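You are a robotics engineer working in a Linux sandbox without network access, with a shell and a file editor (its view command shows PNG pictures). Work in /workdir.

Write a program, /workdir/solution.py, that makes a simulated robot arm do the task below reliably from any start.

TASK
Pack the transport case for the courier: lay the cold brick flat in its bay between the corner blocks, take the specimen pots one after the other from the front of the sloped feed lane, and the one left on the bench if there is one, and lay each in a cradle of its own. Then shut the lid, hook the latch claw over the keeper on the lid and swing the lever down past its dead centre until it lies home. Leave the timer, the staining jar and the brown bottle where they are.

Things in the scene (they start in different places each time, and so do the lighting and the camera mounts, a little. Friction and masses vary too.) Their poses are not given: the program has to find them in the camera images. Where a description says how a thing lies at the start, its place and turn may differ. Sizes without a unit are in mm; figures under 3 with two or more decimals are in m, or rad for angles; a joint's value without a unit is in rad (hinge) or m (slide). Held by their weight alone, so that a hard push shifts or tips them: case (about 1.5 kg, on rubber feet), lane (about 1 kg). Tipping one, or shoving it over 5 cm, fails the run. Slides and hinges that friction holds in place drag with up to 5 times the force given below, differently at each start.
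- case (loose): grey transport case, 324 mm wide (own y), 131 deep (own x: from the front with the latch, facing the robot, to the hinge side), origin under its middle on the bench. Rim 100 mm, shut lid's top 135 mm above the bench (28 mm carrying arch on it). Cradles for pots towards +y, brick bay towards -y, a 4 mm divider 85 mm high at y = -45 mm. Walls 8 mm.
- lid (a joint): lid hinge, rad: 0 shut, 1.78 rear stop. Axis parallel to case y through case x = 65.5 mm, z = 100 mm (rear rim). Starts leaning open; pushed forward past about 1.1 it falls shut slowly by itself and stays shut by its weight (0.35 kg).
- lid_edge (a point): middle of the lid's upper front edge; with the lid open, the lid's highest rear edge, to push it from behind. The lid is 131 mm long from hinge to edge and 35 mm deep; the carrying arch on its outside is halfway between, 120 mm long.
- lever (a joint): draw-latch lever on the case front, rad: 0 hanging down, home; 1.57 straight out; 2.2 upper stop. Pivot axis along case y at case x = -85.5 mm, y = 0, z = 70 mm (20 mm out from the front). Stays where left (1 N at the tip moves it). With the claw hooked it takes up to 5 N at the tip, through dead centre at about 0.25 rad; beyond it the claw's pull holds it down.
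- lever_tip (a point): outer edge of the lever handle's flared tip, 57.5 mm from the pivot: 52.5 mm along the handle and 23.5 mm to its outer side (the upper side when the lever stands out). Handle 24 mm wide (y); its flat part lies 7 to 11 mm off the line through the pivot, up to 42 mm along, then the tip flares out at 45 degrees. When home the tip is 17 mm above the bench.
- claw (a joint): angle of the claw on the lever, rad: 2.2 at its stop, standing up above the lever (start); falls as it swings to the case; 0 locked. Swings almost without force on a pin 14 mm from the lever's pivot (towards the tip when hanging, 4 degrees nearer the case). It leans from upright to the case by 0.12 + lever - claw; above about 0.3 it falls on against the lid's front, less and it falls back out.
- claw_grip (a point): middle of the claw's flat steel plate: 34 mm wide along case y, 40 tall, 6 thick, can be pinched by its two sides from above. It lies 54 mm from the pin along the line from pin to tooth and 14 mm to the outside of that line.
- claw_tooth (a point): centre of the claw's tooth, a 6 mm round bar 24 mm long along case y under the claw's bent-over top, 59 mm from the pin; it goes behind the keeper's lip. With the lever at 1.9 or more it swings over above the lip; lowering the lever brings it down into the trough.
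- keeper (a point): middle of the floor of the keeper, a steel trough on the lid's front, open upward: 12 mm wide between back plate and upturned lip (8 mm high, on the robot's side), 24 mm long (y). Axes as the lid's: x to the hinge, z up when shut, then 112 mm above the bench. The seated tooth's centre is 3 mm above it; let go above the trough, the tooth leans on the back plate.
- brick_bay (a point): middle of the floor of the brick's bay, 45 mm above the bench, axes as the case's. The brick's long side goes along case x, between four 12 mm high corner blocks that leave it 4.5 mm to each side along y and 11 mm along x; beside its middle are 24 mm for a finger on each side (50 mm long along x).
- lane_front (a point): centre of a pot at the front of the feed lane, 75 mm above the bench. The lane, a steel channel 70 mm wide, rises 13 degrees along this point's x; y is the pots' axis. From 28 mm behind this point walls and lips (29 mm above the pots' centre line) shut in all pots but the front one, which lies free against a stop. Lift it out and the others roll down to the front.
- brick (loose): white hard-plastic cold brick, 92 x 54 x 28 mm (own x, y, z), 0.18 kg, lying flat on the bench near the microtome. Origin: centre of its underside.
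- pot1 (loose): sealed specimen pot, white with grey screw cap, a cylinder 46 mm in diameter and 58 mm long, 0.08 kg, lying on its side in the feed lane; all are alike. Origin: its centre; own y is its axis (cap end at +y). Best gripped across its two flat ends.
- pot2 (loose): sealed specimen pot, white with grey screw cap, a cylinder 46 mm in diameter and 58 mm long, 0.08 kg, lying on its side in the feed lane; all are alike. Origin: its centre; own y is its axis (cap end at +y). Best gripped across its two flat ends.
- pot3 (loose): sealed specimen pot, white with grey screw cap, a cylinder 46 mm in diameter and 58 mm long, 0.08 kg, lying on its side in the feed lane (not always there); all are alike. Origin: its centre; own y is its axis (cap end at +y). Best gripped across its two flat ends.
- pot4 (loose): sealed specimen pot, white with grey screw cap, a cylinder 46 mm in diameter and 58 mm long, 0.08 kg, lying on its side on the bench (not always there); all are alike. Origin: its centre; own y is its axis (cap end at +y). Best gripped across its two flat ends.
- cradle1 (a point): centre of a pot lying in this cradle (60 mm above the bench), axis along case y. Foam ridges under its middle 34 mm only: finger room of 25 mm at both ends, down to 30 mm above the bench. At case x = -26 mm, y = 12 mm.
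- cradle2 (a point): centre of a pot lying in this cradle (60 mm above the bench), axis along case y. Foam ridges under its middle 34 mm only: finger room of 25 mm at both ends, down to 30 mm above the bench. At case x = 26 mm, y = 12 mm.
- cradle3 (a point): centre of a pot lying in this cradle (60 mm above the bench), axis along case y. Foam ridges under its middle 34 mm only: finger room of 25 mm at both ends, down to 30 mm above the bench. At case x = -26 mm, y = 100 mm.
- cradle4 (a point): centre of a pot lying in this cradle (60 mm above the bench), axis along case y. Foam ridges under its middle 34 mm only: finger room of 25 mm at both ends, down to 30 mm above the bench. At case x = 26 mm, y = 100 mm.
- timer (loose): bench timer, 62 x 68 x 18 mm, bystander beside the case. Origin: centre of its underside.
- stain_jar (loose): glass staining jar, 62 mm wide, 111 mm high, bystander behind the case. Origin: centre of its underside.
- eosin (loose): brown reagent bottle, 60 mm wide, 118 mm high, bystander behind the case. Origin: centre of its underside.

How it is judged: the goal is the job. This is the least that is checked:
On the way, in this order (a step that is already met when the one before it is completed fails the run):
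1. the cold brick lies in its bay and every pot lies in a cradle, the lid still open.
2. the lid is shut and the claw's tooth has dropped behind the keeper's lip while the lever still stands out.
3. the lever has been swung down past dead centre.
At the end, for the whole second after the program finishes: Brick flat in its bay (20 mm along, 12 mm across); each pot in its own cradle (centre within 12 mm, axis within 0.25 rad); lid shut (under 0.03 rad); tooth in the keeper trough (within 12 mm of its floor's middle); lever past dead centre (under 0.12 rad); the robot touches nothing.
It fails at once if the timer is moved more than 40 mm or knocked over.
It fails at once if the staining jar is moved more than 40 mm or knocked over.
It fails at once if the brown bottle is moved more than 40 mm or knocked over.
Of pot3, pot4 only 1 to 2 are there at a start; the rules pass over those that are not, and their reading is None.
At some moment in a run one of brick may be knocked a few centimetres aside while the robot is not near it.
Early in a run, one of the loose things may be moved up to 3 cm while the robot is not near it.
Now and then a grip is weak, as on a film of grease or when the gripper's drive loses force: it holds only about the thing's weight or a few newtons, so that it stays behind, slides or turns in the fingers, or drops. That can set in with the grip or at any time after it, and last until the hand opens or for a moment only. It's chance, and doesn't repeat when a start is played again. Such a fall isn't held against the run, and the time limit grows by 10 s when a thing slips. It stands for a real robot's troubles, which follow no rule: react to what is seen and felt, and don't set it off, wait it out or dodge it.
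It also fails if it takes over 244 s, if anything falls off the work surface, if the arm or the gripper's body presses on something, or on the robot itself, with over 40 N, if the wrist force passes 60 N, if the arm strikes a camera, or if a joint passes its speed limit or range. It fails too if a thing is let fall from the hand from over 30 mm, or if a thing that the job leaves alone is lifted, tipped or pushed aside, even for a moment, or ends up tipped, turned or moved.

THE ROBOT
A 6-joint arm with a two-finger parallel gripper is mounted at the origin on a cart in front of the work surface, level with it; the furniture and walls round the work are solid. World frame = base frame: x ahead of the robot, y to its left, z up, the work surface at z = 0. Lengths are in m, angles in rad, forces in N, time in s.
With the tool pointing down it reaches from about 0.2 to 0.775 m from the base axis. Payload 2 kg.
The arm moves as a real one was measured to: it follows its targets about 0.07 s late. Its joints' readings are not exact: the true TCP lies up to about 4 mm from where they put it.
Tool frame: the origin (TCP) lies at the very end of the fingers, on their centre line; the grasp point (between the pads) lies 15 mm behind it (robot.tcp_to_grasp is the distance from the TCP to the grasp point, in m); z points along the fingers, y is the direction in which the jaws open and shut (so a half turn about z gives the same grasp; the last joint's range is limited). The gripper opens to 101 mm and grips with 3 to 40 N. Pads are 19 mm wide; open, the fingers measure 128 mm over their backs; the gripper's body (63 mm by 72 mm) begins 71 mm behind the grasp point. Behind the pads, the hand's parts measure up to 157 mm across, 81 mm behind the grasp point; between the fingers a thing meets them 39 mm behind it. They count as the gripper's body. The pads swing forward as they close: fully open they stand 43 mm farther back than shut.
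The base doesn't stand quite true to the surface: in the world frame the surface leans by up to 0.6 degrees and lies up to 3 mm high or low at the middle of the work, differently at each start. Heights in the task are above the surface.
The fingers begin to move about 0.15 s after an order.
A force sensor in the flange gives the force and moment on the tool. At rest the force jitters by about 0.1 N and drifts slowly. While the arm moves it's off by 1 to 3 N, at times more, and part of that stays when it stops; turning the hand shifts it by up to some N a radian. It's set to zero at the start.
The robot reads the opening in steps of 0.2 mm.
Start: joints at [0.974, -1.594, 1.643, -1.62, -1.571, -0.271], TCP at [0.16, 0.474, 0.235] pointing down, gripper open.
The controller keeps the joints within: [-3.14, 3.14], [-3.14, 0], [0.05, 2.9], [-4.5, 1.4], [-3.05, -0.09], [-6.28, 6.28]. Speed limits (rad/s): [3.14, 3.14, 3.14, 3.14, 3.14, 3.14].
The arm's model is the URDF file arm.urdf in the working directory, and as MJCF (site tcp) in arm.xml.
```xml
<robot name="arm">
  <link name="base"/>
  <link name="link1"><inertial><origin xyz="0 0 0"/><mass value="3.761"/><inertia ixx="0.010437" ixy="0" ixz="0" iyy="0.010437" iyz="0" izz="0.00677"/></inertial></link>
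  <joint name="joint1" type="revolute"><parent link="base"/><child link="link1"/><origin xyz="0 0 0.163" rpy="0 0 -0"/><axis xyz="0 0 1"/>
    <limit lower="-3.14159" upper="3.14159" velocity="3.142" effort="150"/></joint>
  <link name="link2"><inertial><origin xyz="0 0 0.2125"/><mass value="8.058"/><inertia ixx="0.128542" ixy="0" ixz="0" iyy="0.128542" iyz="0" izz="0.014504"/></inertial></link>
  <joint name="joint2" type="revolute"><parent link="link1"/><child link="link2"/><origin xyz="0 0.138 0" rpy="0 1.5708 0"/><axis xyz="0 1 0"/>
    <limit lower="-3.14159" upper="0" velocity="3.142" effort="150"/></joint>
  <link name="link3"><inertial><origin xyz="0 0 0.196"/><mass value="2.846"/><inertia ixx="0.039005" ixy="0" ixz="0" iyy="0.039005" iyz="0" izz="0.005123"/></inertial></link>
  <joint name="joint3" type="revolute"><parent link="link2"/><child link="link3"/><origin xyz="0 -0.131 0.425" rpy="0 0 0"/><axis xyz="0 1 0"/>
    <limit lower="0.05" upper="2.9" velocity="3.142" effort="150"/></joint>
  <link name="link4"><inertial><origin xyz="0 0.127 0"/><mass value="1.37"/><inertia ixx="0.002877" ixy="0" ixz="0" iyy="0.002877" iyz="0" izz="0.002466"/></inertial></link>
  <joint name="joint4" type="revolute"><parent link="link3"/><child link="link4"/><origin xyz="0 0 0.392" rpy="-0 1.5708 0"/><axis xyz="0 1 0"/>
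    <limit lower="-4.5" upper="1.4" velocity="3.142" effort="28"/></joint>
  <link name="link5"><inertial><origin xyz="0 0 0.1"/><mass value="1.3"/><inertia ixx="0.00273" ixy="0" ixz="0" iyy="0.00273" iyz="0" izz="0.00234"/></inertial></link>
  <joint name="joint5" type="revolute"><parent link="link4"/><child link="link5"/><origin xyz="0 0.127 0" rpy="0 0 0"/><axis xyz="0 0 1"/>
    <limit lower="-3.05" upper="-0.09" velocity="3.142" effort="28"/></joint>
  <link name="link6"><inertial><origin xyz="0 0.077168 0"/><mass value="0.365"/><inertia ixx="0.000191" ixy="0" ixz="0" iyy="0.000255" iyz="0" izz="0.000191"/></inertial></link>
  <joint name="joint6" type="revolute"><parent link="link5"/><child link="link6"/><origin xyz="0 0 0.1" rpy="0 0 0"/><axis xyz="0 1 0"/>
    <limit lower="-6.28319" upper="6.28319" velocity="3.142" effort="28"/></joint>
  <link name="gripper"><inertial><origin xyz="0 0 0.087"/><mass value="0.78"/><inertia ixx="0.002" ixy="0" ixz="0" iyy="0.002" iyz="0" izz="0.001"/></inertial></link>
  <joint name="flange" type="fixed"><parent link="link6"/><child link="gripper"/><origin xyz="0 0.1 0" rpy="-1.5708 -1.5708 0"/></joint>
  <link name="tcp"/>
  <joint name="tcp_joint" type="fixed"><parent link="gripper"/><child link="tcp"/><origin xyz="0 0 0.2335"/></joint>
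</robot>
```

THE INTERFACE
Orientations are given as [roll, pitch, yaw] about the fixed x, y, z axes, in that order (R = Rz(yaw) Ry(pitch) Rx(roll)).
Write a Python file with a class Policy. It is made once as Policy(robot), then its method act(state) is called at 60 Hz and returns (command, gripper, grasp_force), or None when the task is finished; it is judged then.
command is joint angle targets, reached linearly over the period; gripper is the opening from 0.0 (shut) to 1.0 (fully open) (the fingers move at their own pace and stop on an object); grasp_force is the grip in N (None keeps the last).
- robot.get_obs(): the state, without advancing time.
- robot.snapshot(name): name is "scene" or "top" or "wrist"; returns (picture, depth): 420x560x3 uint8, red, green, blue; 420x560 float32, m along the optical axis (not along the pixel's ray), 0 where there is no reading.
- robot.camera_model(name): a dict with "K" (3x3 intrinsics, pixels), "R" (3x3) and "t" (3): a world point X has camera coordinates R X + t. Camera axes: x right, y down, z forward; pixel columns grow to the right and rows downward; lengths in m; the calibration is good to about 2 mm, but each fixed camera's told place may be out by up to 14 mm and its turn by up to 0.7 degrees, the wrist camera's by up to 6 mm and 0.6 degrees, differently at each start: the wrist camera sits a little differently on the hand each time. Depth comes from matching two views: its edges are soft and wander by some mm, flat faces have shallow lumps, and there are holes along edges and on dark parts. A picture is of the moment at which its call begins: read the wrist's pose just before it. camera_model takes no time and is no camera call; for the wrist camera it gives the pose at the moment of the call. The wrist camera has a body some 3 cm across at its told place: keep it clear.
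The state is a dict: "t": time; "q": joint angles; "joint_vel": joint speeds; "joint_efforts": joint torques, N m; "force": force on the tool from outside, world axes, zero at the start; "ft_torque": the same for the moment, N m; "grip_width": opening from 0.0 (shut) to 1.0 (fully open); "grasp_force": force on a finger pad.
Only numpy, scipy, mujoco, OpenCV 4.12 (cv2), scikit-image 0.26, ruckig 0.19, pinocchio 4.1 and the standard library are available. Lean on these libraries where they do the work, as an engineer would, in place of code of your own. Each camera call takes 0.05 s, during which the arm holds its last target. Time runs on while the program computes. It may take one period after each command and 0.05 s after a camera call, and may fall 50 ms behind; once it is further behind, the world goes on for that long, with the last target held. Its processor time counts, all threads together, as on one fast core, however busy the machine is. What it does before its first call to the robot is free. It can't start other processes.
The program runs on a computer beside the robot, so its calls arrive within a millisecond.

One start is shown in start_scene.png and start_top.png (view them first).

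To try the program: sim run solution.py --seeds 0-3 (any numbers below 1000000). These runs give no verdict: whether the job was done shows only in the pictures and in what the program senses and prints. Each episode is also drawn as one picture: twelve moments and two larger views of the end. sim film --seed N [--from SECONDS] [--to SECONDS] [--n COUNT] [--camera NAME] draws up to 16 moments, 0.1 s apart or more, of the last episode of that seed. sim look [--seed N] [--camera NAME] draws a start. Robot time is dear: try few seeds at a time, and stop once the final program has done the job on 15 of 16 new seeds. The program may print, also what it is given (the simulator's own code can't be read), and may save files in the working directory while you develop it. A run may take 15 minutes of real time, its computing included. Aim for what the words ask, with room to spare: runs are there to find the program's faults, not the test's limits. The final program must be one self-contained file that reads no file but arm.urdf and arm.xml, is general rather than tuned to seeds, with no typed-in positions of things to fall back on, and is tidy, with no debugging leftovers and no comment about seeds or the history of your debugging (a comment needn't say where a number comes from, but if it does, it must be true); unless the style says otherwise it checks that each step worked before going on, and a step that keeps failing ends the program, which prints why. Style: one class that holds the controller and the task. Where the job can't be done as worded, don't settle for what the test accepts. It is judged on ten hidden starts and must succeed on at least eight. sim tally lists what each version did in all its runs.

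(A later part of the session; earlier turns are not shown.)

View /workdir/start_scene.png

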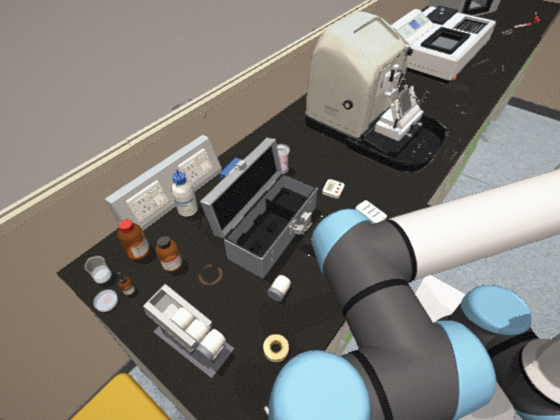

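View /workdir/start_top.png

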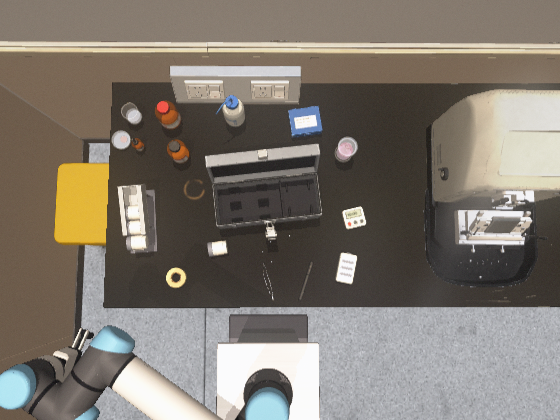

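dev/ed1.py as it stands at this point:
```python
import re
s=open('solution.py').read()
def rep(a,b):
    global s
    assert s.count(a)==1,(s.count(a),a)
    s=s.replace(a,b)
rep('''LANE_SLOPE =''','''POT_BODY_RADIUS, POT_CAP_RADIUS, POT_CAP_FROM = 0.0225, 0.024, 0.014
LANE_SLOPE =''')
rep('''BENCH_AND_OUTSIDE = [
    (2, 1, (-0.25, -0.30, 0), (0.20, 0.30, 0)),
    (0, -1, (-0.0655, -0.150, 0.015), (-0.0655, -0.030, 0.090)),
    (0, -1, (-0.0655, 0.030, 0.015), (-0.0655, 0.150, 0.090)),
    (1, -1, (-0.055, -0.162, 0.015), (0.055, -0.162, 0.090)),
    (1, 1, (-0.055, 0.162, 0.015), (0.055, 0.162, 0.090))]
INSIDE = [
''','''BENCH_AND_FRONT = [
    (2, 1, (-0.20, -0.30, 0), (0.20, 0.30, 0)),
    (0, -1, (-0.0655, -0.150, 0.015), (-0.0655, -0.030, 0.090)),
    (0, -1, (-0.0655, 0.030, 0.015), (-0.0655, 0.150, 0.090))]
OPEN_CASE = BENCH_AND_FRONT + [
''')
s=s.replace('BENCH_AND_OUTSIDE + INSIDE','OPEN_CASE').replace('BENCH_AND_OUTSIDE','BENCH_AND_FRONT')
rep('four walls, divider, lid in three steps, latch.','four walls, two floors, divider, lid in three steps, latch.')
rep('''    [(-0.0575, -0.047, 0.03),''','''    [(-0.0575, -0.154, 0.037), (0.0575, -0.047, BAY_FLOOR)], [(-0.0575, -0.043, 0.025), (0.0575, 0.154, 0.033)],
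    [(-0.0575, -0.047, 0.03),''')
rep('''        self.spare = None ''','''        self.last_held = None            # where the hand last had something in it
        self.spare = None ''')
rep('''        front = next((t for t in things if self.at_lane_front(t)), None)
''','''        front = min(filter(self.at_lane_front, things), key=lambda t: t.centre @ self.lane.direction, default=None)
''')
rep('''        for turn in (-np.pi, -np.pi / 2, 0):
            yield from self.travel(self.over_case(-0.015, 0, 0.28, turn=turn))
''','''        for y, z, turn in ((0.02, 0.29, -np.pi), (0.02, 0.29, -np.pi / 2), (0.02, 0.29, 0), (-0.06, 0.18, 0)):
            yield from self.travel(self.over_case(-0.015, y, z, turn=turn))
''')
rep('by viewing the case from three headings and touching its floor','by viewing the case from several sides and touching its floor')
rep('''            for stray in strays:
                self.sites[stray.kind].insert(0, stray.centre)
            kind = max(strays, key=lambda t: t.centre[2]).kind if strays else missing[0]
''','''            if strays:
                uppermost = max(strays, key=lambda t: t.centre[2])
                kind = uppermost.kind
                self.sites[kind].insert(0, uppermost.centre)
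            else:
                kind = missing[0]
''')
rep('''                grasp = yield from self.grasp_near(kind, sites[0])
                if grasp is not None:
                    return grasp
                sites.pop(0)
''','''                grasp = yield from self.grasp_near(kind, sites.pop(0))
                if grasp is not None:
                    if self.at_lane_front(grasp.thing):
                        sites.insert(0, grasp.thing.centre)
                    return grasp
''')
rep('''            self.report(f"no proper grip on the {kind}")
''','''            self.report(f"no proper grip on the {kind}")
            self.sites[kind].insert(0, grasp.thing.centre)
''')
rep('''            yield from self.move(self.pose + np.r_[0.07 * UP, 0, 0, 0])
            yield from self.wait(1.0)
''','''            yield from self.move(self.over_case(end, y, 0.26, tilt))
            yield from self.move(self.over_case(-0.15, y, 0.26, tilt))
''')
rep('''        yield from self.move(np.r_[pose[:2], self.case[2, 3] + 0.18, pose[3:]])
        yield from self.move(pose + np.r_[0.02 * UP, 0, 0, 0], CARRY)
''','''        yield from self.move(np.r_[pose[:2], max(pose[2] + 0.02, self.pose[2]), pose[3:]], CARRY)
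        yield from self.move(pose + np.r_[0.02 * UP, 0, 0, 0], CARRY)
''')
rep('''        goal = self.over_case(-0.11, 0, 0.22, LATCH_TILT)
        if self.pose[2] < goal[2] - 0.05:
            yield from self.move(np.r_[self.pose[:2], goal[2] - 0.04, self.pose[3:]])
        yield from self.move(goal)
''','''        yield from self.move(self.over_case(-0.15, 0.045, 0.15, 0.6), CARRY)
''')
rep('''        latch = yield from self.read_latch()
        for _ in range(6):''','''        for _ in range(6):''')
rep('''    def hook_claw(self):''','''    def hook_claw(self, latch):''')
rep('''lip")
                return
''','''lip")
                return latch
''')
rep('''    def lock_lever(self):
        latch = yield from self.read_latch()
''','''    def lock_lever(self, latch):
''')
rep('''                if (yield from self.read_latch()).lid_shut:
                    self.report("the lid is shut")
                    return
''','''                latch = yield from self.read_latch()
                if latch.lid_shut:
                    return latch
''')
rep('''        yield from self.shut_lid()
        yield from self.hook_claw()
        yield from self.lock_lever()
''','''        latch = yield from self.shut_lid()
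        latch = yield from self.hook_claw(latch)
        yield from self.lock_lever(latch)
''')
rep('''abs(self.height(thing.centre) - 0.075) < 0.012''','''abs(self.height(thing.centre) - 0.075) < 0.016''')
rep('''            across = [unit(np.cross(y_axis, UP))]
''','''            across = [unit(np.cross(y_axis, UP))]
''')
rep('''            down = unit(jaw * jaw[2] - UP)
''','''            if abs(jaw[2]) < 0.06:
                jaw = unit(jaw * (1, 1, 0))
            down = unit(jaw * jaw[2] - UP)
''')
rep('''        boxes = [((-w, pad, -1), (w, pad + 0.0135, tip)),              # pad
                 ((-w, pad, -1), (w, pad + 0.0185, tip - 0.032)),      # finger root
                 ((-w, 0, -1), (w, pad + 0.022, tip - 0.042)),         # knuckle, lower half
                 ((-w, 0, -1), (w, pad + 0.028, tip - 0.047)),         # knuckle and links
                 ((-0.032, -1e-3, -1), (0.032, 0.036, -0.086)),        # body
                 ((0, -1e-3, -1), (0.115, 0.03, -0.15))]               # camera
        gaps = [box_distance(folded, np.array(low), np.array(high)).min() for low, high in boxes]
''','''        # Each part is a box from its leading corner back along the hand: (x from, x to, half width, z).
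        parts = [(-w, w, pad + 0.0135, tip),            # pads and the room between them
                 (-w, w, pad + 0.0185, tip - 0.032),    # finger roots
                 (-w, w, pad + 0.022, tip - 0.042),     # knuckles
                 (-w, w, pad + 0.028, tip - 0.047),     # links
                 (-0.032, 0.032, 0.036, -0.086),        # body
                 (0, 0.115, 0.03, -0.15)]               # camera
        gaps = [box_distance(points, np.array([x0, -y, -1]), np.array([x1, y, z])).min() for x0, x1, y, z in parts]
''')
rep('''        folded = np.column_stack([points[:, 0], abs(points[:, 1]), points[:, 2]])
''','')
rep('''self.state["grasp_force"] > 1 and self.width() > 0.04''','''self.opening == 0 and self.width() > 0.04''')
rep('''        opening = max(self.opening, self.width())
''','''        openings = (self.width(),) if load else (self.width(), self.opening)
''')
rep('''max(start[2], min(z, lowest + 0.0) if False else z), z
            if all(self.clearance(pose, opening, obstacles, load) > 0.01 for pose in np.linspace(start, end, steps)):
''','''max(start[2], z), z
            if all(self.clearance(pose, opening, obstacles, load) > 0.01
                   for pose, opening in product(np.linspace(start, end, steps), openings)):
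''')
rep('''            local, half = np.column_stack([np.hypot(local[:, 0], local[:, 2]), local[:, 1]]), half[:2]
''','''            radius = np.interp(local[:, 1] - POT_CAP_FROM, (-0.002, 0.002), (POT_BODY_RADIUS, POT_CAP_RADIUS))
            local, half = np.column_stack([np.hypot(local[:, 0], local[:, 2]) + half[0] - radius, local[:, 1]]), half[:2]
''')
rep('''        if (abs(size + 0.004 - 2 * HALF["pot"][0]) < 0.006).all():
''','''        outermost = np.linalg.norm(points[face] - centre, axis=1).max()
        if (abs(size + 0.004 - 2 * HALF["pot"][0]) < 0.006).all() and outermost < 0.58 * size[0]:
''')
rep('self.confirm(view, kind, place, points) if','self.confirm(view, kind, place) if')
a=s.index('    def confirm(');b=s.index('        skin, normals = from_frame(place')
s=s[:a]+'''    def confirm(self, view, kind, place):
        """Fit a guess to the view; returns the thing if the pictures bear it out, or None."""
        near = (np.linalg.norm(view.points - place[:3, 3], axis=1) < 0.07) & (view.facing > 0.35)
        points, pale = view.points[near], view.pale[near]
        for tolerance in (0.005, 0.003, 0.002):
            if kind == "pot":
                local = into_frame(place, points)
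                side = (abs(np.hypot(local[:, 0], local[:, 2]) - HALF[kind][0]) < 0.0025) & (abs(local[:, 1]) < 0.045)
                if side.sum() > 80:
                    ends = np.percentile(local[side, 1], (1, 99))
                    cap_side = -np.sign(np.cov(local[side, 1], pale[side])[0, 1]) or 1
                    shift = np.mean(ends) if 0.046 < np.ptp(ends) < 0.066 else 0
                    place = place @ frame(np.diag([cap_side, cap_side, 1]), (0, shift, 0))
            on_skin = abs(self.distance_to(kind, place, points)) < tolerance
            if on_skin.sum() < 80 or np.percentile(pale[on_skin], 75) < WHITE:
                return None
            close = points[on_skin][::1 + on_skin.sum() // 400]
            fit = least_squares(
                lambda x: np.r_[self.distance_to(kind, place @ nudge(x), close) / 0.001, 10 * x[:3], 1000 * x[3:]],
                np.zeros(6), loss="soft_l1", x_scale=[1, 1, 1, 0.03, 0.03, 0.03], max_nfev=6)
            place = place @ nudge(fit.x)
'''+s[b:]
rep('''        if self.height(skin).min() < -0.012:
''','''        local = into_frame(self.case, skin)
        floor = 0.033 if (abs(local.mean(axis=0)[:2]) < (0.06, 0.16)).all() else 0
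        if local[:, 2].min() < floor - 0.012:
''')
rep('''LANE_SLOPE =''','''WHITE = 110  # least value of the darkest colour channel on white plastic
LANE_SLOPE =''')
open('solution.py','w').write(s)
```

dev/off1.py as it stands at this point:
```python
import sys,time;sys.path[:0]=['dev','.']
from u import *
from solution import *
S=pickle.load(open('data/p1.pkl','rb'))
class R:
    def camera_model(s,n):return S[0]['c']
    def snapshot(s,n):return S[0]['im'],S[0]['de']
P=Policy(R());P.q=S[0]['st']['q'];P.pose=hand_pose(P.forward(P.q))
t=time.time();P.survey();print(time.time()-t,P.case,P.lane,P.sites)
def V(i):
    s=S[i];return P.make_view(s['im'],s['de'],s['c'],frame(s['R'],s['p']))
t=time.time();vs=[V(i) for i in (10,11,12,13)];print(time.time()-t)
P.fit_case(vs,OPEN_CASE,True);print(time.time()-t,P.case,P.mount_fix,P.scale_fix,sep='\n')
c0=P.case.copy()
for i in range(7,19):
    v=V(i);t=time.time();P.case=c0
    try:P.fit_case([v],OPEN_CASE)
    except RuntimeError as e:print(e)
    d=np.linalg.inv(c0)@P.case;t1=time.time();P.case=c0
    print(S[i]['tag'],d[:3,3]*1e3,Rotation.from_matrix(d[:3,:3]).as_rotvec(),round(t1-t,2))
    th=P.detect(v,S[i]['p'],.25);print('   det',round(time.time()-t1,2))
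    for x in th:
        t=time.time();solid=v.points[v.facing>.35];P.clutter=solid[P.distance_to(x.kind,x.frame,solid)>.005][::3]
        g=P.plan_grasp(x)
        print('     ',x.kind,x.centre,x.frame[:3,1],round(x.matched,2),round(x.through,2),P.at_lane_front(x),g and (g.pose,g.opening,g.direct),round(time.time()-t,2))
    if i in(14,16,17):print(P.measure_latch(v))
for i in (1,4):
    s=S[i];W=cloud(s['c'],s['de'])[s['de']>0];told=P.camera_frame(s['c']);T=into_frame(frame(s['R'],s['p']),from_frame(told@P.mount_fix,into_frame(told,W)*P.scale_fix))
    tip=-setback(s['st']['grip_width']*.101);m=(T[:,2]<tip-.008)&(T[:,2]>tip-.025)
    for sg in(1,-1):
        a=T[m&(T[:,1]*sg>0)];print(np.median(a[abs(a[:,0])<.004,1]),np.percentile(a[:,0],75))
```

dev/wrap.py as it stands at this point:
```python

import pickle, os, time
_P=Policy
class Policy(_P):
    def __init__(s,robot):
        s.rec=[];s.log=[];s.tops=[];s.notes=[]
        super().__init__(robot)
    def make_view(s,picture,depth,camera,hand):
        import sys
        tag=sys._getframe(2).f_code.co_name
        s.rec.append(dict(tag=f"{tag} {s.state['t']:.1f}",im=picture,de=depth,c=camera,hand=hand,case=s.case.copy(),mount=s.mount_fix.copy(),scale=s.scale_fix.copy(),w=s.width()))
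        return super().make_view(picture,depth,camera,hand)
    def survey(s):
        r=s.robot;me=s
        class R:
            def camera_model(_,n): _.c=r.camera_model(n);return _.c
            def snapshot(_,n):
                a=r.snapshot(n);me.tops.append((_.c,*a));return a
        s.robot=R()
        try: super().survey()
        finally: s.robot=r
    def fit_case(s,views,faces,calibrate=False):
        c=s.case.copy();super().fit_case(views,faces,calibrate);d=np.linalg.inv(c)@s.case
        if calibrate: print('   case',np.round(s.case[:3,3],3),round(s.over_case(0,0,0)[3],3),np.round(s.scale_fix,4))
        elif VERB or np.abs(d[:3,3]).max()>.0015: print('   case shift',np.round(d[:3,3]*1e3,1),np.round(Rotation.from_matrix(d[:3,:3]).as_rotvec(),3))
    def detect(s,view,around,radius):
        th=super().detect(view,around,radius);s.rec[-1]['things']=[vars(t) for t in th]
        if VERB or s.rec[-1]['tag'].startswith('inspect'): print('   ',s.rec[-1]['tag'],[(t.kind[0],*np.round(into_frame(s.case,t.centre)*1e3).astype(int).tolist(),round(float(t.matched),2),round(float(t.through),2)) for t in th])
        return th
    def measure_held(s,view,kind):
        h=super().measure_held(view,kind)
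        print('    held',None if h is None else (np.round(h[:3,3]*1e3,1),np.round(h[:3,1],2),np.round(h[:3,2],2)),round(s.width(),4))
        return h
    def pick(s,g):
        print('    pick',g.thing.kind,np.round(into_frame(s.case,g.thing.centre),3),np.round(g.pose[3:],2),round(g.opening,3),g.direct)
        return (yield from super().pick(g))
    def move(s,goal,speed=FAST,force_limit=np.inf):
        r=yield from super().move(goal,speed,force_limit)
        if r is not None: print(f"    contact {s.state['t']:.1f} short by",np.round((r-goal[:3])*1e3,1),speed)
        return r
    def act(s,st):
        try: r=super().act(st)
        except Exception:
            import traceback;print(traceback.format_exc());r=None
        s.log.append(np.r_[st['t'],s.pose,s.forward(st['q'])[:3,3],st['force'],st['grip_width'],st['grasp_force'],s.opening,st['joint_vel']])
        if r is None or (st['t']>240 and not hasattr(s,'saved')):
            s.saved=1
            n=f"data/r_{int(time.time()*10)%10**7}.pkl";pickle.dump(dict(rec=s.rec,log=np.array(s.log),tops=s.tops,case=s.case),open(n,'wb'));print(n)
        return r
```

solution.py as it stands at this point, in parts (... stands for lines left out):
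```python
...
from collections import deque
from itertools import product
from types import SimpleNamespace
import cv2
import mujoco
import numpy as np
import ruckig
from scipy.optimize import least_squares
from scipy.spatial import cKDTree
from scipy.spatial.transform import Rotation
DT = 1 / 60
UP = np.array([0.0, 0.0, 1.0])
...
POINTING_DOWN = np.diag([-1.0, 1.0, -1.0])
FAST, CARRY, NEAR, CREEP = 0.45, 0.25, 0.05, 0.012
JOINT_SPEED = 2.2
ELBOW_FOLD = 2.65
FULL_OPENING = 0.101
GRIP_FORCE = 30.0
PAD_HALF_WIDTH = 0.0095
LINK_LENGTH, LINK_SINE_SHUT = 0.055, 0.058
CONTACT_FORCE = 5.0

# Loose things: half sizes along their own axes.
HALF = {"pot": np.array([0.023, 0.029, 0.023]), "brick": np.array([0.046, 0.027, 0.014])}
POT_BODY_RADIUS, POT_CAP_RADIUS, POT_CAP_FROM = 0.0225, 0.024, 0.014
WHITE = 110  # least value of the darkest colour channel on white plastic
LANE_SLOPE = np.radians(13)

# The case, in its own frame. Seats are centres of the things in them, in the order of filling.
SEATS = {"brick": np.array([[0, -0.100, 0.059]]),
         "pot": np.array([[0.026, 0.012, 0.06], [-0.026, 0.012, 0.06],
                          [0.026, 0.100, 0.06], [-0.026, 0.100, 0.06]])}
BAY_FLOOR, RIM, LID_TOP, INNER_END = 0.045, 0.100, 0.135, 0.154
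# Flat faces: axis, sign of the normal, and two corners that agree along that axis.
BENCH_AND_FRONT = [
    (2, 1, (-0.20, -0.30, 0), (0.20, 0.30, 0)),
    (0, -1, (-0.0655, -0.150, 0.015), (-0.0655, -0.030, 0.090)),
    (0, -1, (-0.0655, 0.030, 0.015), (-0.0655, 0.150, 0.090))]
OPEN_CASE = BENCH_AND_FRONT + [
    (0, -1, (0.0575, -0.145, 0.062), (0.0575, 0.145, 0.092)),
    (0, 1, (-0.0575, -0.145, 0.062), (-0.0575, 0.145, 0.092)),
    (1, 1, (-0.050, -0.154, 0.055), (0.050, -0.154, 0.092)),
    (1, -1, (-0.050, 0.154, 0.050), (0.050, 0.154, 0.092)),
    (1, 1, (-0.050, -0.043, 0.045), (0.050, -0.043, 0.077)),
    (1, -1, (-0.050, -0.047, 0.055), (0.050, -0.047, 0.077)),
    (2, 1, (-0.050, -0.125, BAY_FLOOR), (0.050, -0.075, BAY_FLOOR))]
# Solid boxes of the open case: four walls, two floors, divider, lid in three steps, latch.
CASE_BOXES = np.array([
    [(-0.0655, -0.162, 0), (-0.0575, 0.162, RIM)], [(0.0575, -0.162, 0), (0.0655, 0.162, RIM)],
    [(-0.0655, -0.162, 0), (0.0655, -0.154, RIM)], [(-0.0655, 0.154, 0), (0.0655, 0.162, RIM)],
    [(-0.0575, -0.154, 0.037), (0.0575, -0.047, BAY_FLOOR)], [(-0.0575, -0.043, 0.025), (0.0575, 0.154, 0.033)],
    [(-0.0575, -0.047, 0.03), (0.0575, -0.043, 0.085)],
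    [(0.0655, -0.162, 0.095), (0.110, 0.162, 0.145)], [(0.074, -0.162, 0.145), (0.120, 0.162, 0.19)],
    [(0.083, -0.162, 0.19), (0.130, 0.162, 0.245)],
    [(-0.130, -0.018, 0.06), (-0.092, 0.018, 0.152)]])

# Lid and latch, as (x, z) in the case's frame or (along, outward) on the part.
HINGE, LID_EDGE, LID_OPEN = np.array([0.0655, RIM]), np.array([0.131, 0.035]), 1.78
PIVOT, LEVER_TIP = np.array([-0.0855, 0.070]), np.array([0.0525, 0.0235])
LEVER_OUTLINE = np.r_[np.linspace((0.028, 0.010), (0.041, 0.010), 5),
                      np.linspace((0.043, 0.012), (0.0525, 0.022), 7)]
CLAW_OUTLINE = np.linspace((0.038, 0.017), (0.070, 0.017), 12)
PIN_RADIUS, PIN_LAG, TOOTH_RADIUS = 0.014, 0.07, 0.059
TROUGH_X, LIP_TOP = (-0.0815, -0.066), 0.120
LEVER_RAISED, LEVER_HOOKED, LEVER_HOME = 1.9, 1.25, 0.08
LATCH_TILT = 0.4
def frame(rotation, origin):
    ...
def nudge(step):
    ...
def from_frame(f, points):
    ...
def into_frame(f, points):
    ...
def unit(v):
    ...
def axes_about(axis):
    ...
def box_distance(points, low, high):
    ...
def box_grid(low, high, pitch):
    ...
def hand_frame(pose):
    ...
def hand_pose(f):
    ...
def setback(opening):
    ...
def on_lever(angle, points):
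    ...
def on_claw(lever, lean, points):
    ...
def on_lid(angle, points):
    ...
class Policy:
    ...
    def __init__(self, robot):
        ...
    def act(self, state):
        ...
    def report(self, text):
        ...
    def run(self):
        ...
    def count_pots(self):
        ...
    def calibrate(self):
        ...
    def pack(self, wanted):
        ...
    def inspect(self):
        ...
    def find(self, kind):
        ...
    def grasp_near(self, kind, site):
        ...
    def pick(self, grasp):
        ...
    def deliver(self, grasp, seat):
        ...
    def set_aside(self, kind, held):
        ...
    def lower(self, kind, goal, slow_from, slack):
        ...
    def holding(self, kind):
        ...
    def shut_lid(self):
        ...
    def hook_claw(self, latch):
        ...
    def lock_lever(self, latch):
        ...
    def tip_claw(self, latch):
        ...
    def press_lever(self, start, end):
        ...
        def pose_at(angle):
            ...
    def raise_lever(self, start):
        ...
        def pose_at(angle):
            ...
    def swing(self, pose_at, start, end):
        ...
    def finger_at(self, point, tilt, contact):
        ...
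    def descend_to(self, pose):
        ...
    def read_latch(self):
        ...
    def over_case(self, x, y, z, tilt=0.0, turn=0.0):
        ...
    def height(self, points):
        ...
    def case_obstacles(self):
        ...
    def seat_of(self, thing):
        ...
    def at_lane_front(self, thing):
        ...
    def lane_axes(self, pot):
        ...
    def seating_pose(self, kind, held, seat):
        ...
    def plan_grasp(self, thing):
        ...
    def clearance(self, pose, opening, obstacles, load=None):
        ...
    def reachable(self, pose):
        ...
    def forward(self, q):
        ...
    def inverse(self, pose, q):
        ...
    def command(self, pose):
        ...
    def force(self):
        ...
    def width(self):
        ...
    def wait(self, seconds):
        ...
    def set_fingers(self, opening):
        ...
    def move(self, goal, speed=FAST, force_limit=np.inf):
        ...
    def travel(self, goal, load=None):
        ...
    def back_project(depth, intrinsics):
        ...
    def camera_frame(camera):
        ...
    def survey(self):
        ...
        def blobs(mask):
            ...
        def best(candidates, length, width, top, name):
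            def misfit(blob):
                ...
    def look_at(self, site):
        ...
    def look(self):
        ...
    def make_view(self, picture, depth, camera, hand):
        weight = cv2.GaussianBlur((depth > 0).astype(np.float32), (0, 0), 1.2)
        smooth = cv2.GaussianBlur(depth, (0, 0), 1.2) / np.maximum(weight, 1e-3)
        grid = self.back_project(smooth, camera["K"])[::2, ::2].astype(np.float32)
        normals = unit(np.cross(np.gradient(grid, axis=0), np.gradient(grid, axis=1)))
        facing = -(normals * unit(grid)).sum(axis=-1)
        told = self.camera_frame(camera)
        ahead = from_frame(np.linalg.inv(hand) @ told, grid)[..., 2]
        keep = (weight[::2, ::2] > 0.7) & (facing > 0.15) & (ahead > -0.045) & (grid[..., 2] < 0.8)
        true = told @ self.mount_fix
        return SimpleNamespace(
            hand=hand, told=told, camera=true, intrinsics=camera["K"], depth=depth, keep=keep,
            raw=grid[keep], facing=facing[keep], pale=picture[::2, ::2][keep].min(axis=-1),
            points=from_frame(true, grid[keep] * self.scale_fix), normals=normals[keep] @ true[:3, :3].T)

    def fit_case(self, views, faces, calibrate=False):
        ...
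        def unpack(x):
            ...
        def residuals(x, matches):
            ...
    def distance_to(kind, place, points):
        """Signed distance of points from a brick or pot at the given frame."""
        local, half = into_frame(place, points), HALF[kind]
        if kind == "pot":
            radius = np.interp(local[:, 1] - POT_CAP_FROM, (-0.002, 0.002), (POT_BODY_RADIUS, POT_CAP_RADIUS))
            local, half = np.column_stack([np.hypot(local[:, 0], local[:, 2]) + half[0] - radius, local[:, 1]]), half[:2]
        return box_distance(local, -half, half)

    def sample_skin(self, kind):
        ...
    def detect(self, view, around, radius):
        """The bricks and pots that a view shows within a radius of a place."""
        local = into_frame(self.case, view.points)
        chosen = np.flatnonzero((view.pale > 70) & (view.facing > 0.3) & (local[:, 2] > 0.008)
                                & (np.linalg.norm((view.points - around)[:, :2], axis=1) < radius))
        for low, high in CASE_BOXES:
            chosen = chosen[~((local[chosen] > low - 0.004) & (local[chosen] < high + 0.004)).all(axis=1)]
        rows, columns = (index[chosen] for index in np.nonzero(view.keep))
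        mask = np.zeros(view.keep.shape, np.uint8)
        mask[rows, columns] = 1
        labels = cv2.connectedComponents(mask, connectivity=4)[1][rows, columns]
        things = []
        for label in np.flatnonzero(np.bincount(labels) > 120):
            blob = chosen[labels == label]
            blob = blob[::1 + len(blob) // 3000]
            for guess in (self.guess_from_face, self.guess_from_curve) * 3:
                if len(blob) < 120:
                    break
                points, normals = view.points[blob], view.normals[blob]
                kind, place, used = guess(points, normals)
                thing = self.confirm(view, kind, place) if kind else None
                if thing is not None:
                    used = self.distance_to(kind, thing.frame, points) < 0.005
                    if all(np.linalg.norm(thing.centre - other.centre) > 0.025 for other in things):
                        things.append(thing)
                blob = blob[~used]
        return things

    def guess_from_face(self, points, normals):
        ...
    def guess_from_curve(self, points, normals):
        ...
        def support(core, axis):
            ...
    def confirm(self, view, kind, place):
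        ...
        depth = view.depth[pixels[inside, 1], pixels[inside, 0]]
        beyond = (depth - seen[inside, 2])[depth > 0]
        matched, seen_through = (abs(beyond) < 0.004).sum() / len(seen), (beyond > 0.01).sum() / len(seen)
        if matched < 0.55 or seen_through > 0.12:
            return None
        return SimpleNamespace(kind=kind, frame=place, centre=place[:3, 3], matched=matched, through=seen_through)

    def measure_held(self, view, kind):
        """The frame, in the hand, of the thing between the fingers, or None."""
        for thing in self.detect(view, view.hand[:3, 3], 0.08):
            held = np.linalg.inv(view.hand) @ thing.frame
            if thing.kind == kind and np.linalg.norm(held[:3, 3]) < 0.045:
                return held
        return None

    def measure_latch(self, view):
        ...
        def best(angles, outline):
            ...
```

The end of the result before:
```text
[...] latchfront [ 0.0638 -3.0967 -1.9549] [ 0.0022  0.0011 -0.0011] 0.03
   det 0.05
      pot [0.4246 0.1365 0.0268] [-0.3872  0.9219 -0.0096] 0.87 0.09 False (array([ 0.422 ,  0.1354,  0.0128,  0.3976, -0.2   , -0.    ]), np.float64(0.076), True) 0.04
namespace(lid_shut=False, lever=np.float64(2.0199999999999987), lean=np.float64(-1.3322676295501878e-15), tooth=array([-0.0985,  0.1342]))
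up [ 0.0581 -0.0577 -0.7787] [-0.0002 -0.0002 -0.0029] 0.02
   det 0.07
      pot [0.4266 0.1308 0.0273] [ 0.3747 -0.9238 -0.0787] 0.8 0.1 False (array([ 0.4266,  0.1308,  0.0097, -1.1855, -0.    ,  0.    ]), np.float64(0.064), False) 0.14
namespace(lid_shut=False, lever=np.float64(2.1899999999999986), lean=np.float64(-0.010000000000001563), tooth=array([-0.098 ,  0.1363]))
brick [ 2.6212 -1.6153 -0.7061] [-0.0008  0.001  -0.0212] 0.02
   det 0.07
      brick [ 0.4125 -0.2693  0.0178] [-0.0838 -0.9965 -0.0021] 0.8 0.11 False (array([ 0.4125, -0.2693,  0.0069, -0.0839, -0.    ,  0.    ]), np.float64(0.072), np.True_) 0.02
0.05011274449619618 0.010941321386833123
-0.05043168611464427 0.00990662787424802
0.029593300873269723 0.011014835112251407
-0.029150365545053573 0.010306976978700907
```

```bash
cd /workdir; cat > dev/off3.py <<'E'
exec(open('dev/off1.py').read().split('c0=P.case')[0])
ims=[]
for i,k in ((18,'brick'),(14,'pot'),(8,'pot')):
    v=V(i);t=[t for t in P.detect(v,S[i]['p'],.25) if t.kind==k];t=min(t,key=lambda t:t.centre[0]);print(t.centre)
    f=t.frame
    if k=='pot':
        y=f[:3,1];x=unit(np.cross(y,UP));f=frame(np.column_stack([x,y,np.cross(x,y)]),t.centre)
    L=into_frame(f,v.points);m=(abs(L)<.06).all(1)&(P.height(v.points)>.004)
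    im=None;im2=None
    for sel,c in((v.facing<=.35,(200,200,200)),((v.facing>.35)&(v.pale<=70),(255,0,0)),((v.facing>.35)&(v.pale>70),(0,0,0))):
        im=plot(L[m&sel,0],L[m&sel,1],(-55,-40),(55,40),6,im,c,dot=1)
        im2=plot(L[m&sel,1],L[m&sel,2] if k=='brick' else (v.pale[m&sel]-128)*3e-4,(-55,-40),(55,40),6,im2,c,dot=1)
    ims.append(np.hstack([im,im2]))
cv2.imwrite('m.png',np.vstack(ims))
E
python3 dev/off3.py | tail -3
```

View /workdir/m.png

```text
[ 0.4125 -0.2693  0.0178]
[0.4263 0.1305 0.0272]
[0.4586 0.3484 0.0815]
```

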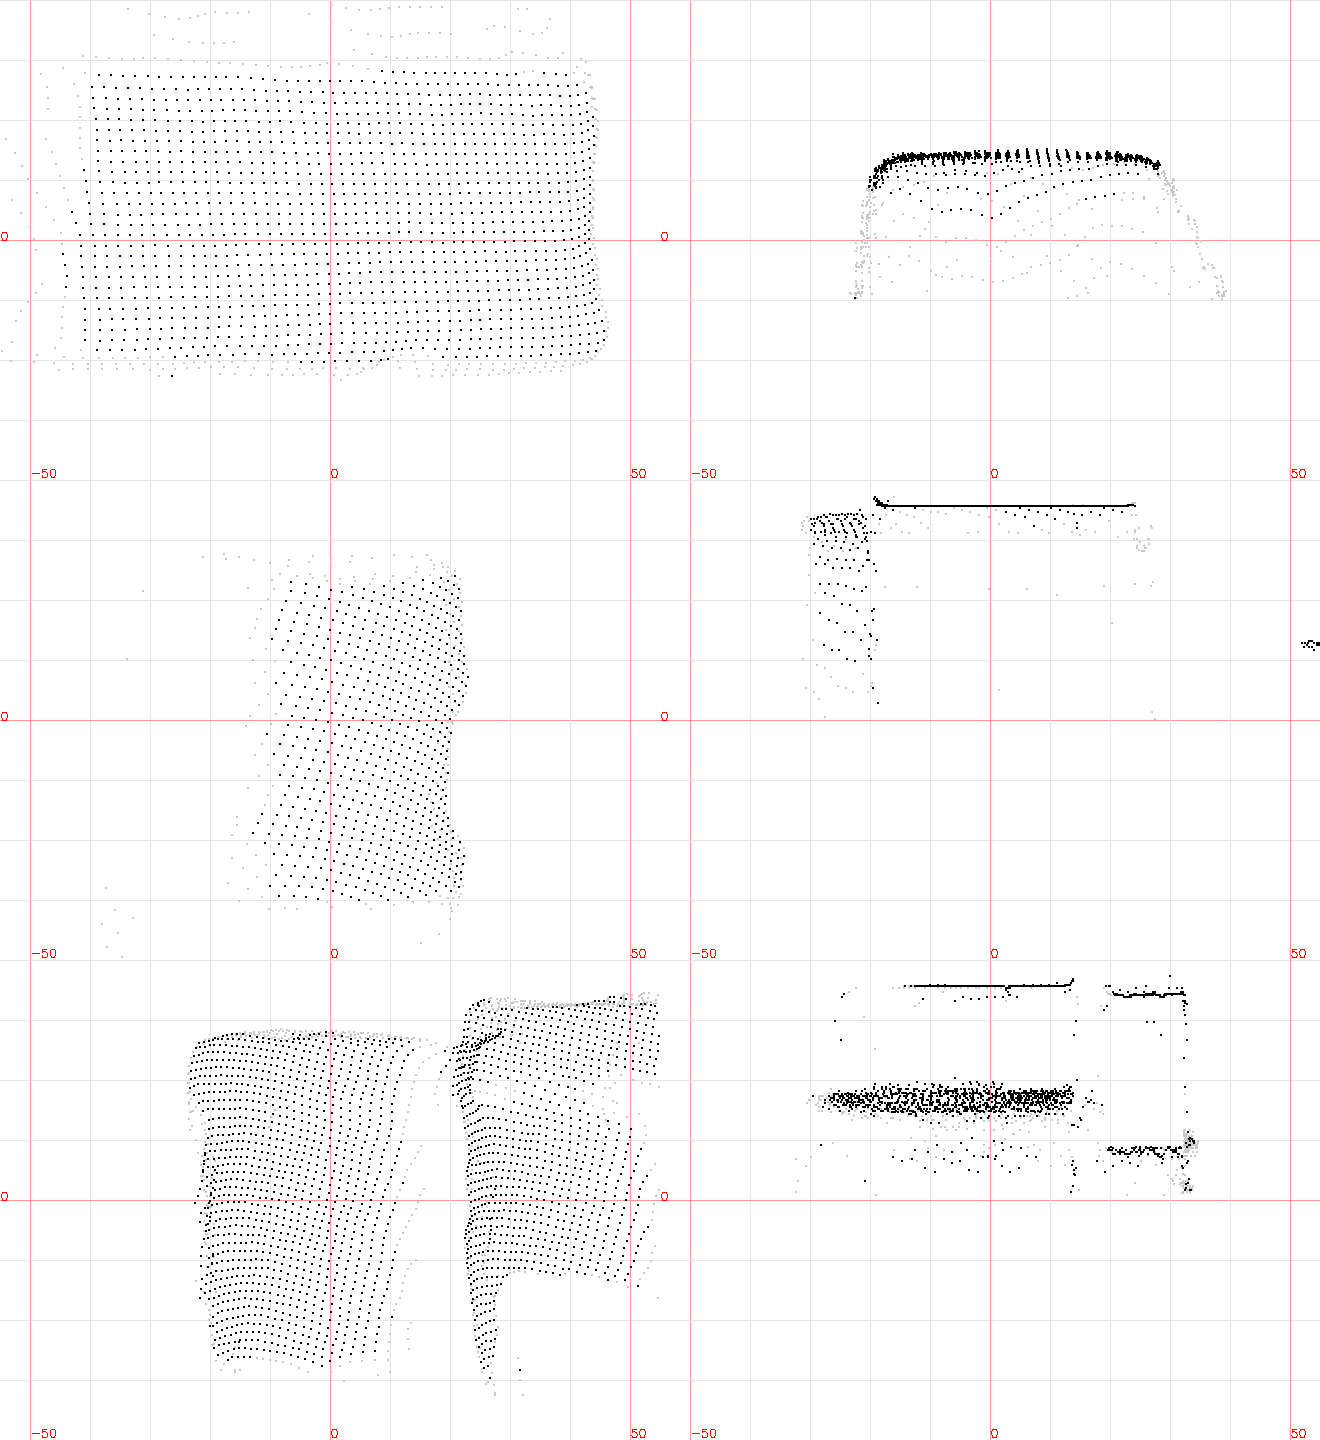

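```bash
cd /workdir; cat > dev/ed.py <<'E'
s=open('/workdir/solution.py').read()
def rep(a,b):
    global s
    assert s.count(a)==1,(s.count(a),a)
    s=s.replace(a,b)
def between(a,b,new):
    global s
    i=s.index(a);j=s.index(b,i);s=s[:i]+new+s[j:]
def save(): open('/workdir/solution.py','w').write(s)
E
cat > dev/ed2.py <<'E'
from ed import *
rep('''            radius = np.interp(local[:, 1] - POT_CAP_FROM, (-0.002, 0.002), (POT_BODY_RADIUS, POT_CAP_RADIUS))
            local, half = np.column_stack([np.hypot(local[:, 0], local[:, 2]) + half[0] - radius, local[:, 1]]), half[:2]
''','''            local, half = np.column_stack([np.hypot(local[:, 0], local[:, 2]), local[:, 1]]), half[:2]
''')
between('''            for guess in (self.guess_from_face''','''    def measure_held''','''            for guess in (self.guess_from_face, self.guess_from_curve) * 4:
                if len(blob) < 120:
                    break
                kind, place, used = guess(view, view.points[blob], view.normals[blob])
                if kind is not None and self.borne_out(view, kind, place):
                    used = used | (self.distance_to(kind, place, view.points[blob]) < 0.005)
                    if all(np.linalg.norm(place[:3, 3] - other.centre) > 0.025 for other in things):
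                        things.append(SimpleNamespace(kind=kind, frame=place, centre=place[:3, 3]))
                blob = blob[~used]
        return things

    def guess_from_face(self, view, points, normals):
        """Take the largest upward flat face among the points for a brick's side or a pot's end.

        Returns the kind (None if it is neither), its frame, and the points that are done with.
        """
        nothing = np.zeros(len(points), bool)
        upward = np.flatnonzero(normals[:, 2] > 0.6)
        if len(upward) < 80:
            return None, None, nothing
        seeds = self.rng.choice(upward, 40)
        offsets = normals[seeds] @ points.T - (normals[seeds] * points[seeds]).sum(axis=1, keepdims=True)
        face = max((abs(offsets) < 0.003) & (normals[seeds] @ normals.T > 0.95), key=np.count_nonzero)
        for _ in range(3):
            if face.sum() < 80:
                return None, None, nothing
            middle = points[face].mean(axis=0)
            axes = np.linalg.svd(points[face] - middle, full_matrices=False)[2]
            normal = axes[2] * np.sign(axes[2, 2])
            face = (abs((points - middle) @ normal) < 0.0025) & (normals @ normal > 0.7)
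        centre, size, angle = cv2.minAreaRect(((points[face] - middle) @ axes[:2].T).astype(np.float32))
        angle = np.radians(angle) + (size[0] < size[1]) * np.pi / 2
        centre, size = middle + np.array(centre) @ axes[:2], np.sort(size)[::-1] + SOFT_EDGES
        long = np.array([np.cos(angle), np.sin(angle)]) @ axes[:2]
        short = np.cross(normal, long)
        is_round = np.linalg.norm(points[face] - centre, axis=1).max() < 0.52 * size[0]
        if is_round and (abs(size - 2 * HALF["pot"][0]) < 0.007).all():
            return "pot", frame(axes_about(normal), centre - normal * HALF["pot"][1]), nothing
        for sides, through, columns in (([0, 1], 2, (long, short, normal)), ([0, 2], 1, (long, normal, -short)),
                                        ([1, 2], 0, (normal, long, short))):
            if (abs(size - 2 * HALF["brick"][sides]) < 0.009).all():
                return "brick", frame(np.column_stack(columns), centre - normal * HALF["brick"][through]), nothing
        return None, None, nothing

    def guess_from_curve(self, view, points, normals):
        """Take the best patch of a pot's curvature among the points for a pot; returns as above."""
        radius, half_length, _ = HALF["pot"]
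        cores = points - radius * normals
        a, b = self.rng.choice(len(points), (2, 1500))
        axes = np.cross(normals[a], normals[b])
        apart = cores[a] - cores[b]
        good = ((np.linalg.norm(axes, axis=1) > 0.5) & (np.linalg.norm(apart, axis=1) < 2 * half_length)
                & (np.linalg.norm(np.cross(apart, unit(axes)), axis=1) < 0.005))
        if not good.any():
            return None, None, np.zeros(len(points), bool)

        def support(core, axis):
            offset = cores - core
            return (np.linalg.norm(np.cross(offset, axis), axis=1) < 0.006) & (abs(offset @ axis) < 2 * half_length)

        trials = zip((cores[a] + cores[b])[good][:30] / 2, unit(axes[good][:30]))
        core, axis = max(trials, key=lambda trial: support(*trial).sum())
        for _ in range(2):
            side = support(core, axis)
            if side.sum() < 80:
                return None, None, side
            core, axis = cores[side].mean(axis=0), np.linalg.eigh(normals[side].T @ normals[side])[1][:, 0]
        return "pot", self.fit_pot(view, frame(axes_about(axis), core)), side

    @staticmethod
    def fit_pot(view, place):
        """Fit a pot's curved side, with its wider cap at either end, and centre it between its ends."""
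        near = (np.linalg.norm(view.points - place[:3, 3], axis=1) < 0.06) & (view.facing > 0.35)

        def misfit(x, local, cap_side):
            local = into_frame(nudge([x[0], 0, x[1], x[2], 0, x[3]]), local)
            radius = np.interp(cap_side * local[:, 1] - POT_CAP_FROM, (-0.002, 0.002), POT_RADII)
            return (np.hypot(local[:, 0], local[:, 2]) - radius) / 0.0005

        for last in (False, False, True):
            local, normals = into_frame(place, view.points[near]), view.normals[near] @ place[:3, :3]
            outward = local * (1, 0, 1)
            local = local[(abs(np.linalg.norm(outward, axis=1) - HALF["pot"][0]) < 0.003) & (abs(local[:, 1]) < 0.045)
                          & ((unit(outward) * normals).sum(axis=1) > 0.8)]
            if len(local) < 80:
                break
            middle = np.array([0, np.percentile(local[:, 1], (1, 99)).mean(), 0])
            place, local = place @ frame(np.eye(3), middle), (local - middle)[::1 + len(local) // 400]
            if not last:
                x = min((least_squares(misfit, np.zeros(4), args=(local, cap_side), loss="soft_l1",
                                       x_scale=[1, 1, 0.03, 0.03], max_nfev=5) for cap_side in (1, -1)),
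                        key=lambda fit: fit.cost).x
                place = place @ nudge([x[0], 0, x[1], x[2], 0, x[3]])
        return place

    def borne_out(self, view, kind, place):
        """Whether the pictures show a white brick or pot at that frame, and nothing seen through it."""
        skin, normals = from_frame(place, self.skin[kind][0]), self.skin[kind][1] @ place[:3, :3].T
        local = into_frame(self.case, skin)
        floor = POT_FLOOR if (abs(local.mean(axis=0)[:2]) < (0.06, 0.16)).all() else 0
        if local[:, 2].min() < floor - 0.012:
            return False
        visible = (unit(view.camera[:3, 3] - skin) * normals).sum(axis=1) > 0.45
        seen = into_frame(view.camera, skin[visible]) / self.scale_fix
        pixels = np.rint((seen / seen[:, 2:]) @ view.intrinsics.T)[:, :2].astype(int)
        inside = ((pixels >= 0) & (pixels < view.depth.shape[::-1])).all(axis=1)
        at, expected = (pixels[inside, 1], pixels[inside, 0]), seen[inside, 2]
        matched = abs(view.depth[at] - expected) < 0.004
        seen_through = view.nearest[at] > expected + 0.006
        return (matched.sum() > 0.55 * len(seen) and seen_through.sum() < 0.06 * len(seen)
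                and np.percentile(view.picture[at][matched].min(axis=1), 75) > WHITE)

''')
rep('''depth=depth, keep=keep,
''','''picture=picture, depth=depth, keep=keep,
            nearest=cv2.erode(np.where(depth > 0, depth, 9).astype(np.float32), np.ones((7, 7))),
''')
rep('''POT_BODY_RADIUS, POT_CAP_RADIUS, POT_CAP_FROM = 0.0225, 0.024, 0.014
''','''POT_RADII, POT_CAP_FROM = (0.0225, 0.024), 0.014  # body and cap
SOFT_EDGES = 0.005  # by how much a face looks too small in the depth picture
''')
rep('BAY_FLOOR, RIM, LID_TOP, INNER_END = 0.045,','POT_FLOOR, BAY_FLOOR, RIM, LID_TOP, INNER_END = 0.033, 0.045,')
rep('(0.0575, 0.154, 0.033)','(0.0575, 0.154, POT_FLOOR)')
save()
E
python3 dev/ed2.py; sed -i 's/round(x.matched,2),round(x.through,2),//' dev/off1.py; sed -i 's/,round(float(t.matched),2),round(float(t.through),2)//' dev/wrap.py; python3 dev/off1.py | tail -n +15
```

```text
[0.993  0.993  0.9943]
lane [-2.4292  0.0181 -0.862 ] [ 0.0023  0.003  -0.0067] 0.02
   det 0.11
      pot [0.4588 0.3468 0.0814] [-0.2379  0.9713  0.0002] True (array([ 0.4588,  0.3468,  0.0671,  0.2402, -0.    ,  0.    ]), np.float64(0.076), True) 0.02
      pot [0.5472 0.3622 0.1023] [-0.1857  0.9823 -0.0242] False None 0.08
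      pot [0.5021 0.3568 0.092 ] [-0.2069  0.9783  0.0106] True None 0.08
the wrist camera does not show the case
lane2 [0. 0. 0.] [ 0. -0. -0.] 0.02
   det 0.11
      pot [0.4587 0.3483 0.0815] [-0.2081  0.978   0.0128] True (array([ 0.4587,  0.3483,  0.0672,  0.2096, -0.    ,  0.    ]), np.float64(0.076), True) 0.02
      pot [0.5026 0.3569 0.0921] [-0.2176  0.976  -0.001 ] True None 0.1
pot [-0.8111 -0.1663 -0.6284] [-0.0002  0.0009 -0.001 ] 0.02
   det 0.11
      pot [0.4239 0.1346 0.0274] [-0.3576  0.9338  0.0112] False (array([ 0.4212,  0.1336,  0.0134,  0.3657, -0.2   , -0.    ]), np.float64(0.067), True) 0.04
      pot [0.4598 0.3462 0.0807] [-0.2263  0.974   0.0112] True (array([ 0.4598,  0.3462,  0.0664,  0.2283, -0.    ,  0.    ]), np.float64(0.076), True) 0.02
      pot [0.5045 0.3546 0.0917] [-0.2527  0.9671 -0.0304] True None 0.09
caseA [-0.0124 -0.0653 -0.1611] [-0.0006 -0.0003  0.0013] 0.03
   det 0.02
      pot [0.4246 0.133  0.0276] [-0.3676  0.9299  0.0128] False (array([ 0.422 ,  0.1319,  0.0135,  0.3765, -0.2   , -0.    ]), np.float64(0.067), True) 0.05
caseC [0.0995 0.0275 0.1963] [ 0.0006 -0.0011 -0.0008] 0.03
   det 0.02
      pot [0.4238 0.1331 0.0278] [ 0.3612 -0.9324 -0.0112] False (array([ 0.4212,  0.1321,  0.0138,  0.3695, -0.2   , -0.    ]), np.float64(0.067), True) 0.04
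caseB [-0.0042  0.0481  0.1873] [ 0.0004  0.0002 -0.0017] 0.03
   det 0.02
      pot [0.4243 0.1306 0.0277] [ 0.3548 -0.9348 -0.0143] False (array([ 0.4216,  0.1296,  0.0137,  0.3628, -0.2   , -0.    ]), np.float64(0.067), True) 0.09
caseA2 [ 0.0167 -0.0476 -0.0639] [-0.0005  0.0004 -0.0003] 0.03
   det 0.02
      pot [0.4248 0.1325 0.0278] [-0.3515  0.9362  0.006 ] False (array([ 0.4221,  0.1315,  0.0138,  0.3591, -0.2   , -0.    ]), np.float64(0.067), True) 0.06
latch [ 0.0808  0.3946 -0.6873] [ 0.0001  0.0002 -0.0008] 0.02
   det 0.04
      pot [0.4256 0.1325 0.0274] [-0.3515  0.936   0.0167] False (array([ 0.4229,  0.1315,  0.0133,  0.3592, -0.2   , -0.    ]), np.float64(0.067), True) 0.07
namespace(lid_shut=False, lever=np.float64(2.1899999999999986), lean=np.float64(-0.010000000000001563), tooth=array([-0.098 ,  0.1363]))
latchside [ 0.094   0.0237 -0.3758] [-0.0011 -0.0016 -0.0026] 0.03
   det 0.02
      pot [0.4241 0.1335 0.0275] [-0.3476  0.9376  0.0066] False (array([ 0.4215,  0.1325,  0.0135,  0.355 , -0.2   , -0.    ]), np.float64(0.067), True) 0.05
latchfront [ 0.0638 -3.0967 -1.9549] [ 0.0022  0.0011 -0.0011] 0.03
   det 0.03
      pot [0.4258 0.1341 0.027 ] [-0.3793  0.9252 -0.0102] False (array([ 0.4231,  0.133 ,  0.013 ,  0.3891, -0.2   , -0.    ]), np.float64(0.067), True) 0.04
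namespace(lid_shut=False, lever=np.float64(2.0199999999999987), lean=np.float64(-1.3322676295501878e-15), tooth=array([-0.0985,  0.1342]))
up [ 0.0581 -0.0577 -0.7787] [-0.0002 -0.0002 -0.0029] 0.02
   det 0.03
      pot [0.4257 0.1332 0.0274] [-0.3569  0.934   0.0181] False (array([ 0.423 ,  0.1322,  0.0134,  0.365 , -0.2   , -0.    ]), np.float64(0.067), True) 0.05
namespace(lid_shut=False, lever=np.float64(2.1899999999999986), lean=np.float64(-0.010000000000001563), tooth=array([-0.098 ,  0.1363]))
brick [ 2.6212 -1.6153 -0.7061] [-0.0008  0.001  -0.0212] 0.03
   det 0.06
      brick [ 0.4131 -0.2739  0.0178] [-0.0535 -0.9986 -0.0003] False (array([ 0.4131, -0.2739,  0.0068, -0.0535, -0.    ,  0.    ]), np.float64(0.072), np.True_) 0.02
0.05011274449619618 0.010941321386833123
-0.05043168611464427 0.00990662787424802
0.029593300873269723 0.011014835112251407
-0.029150365545053573 0.010306976978700907
```

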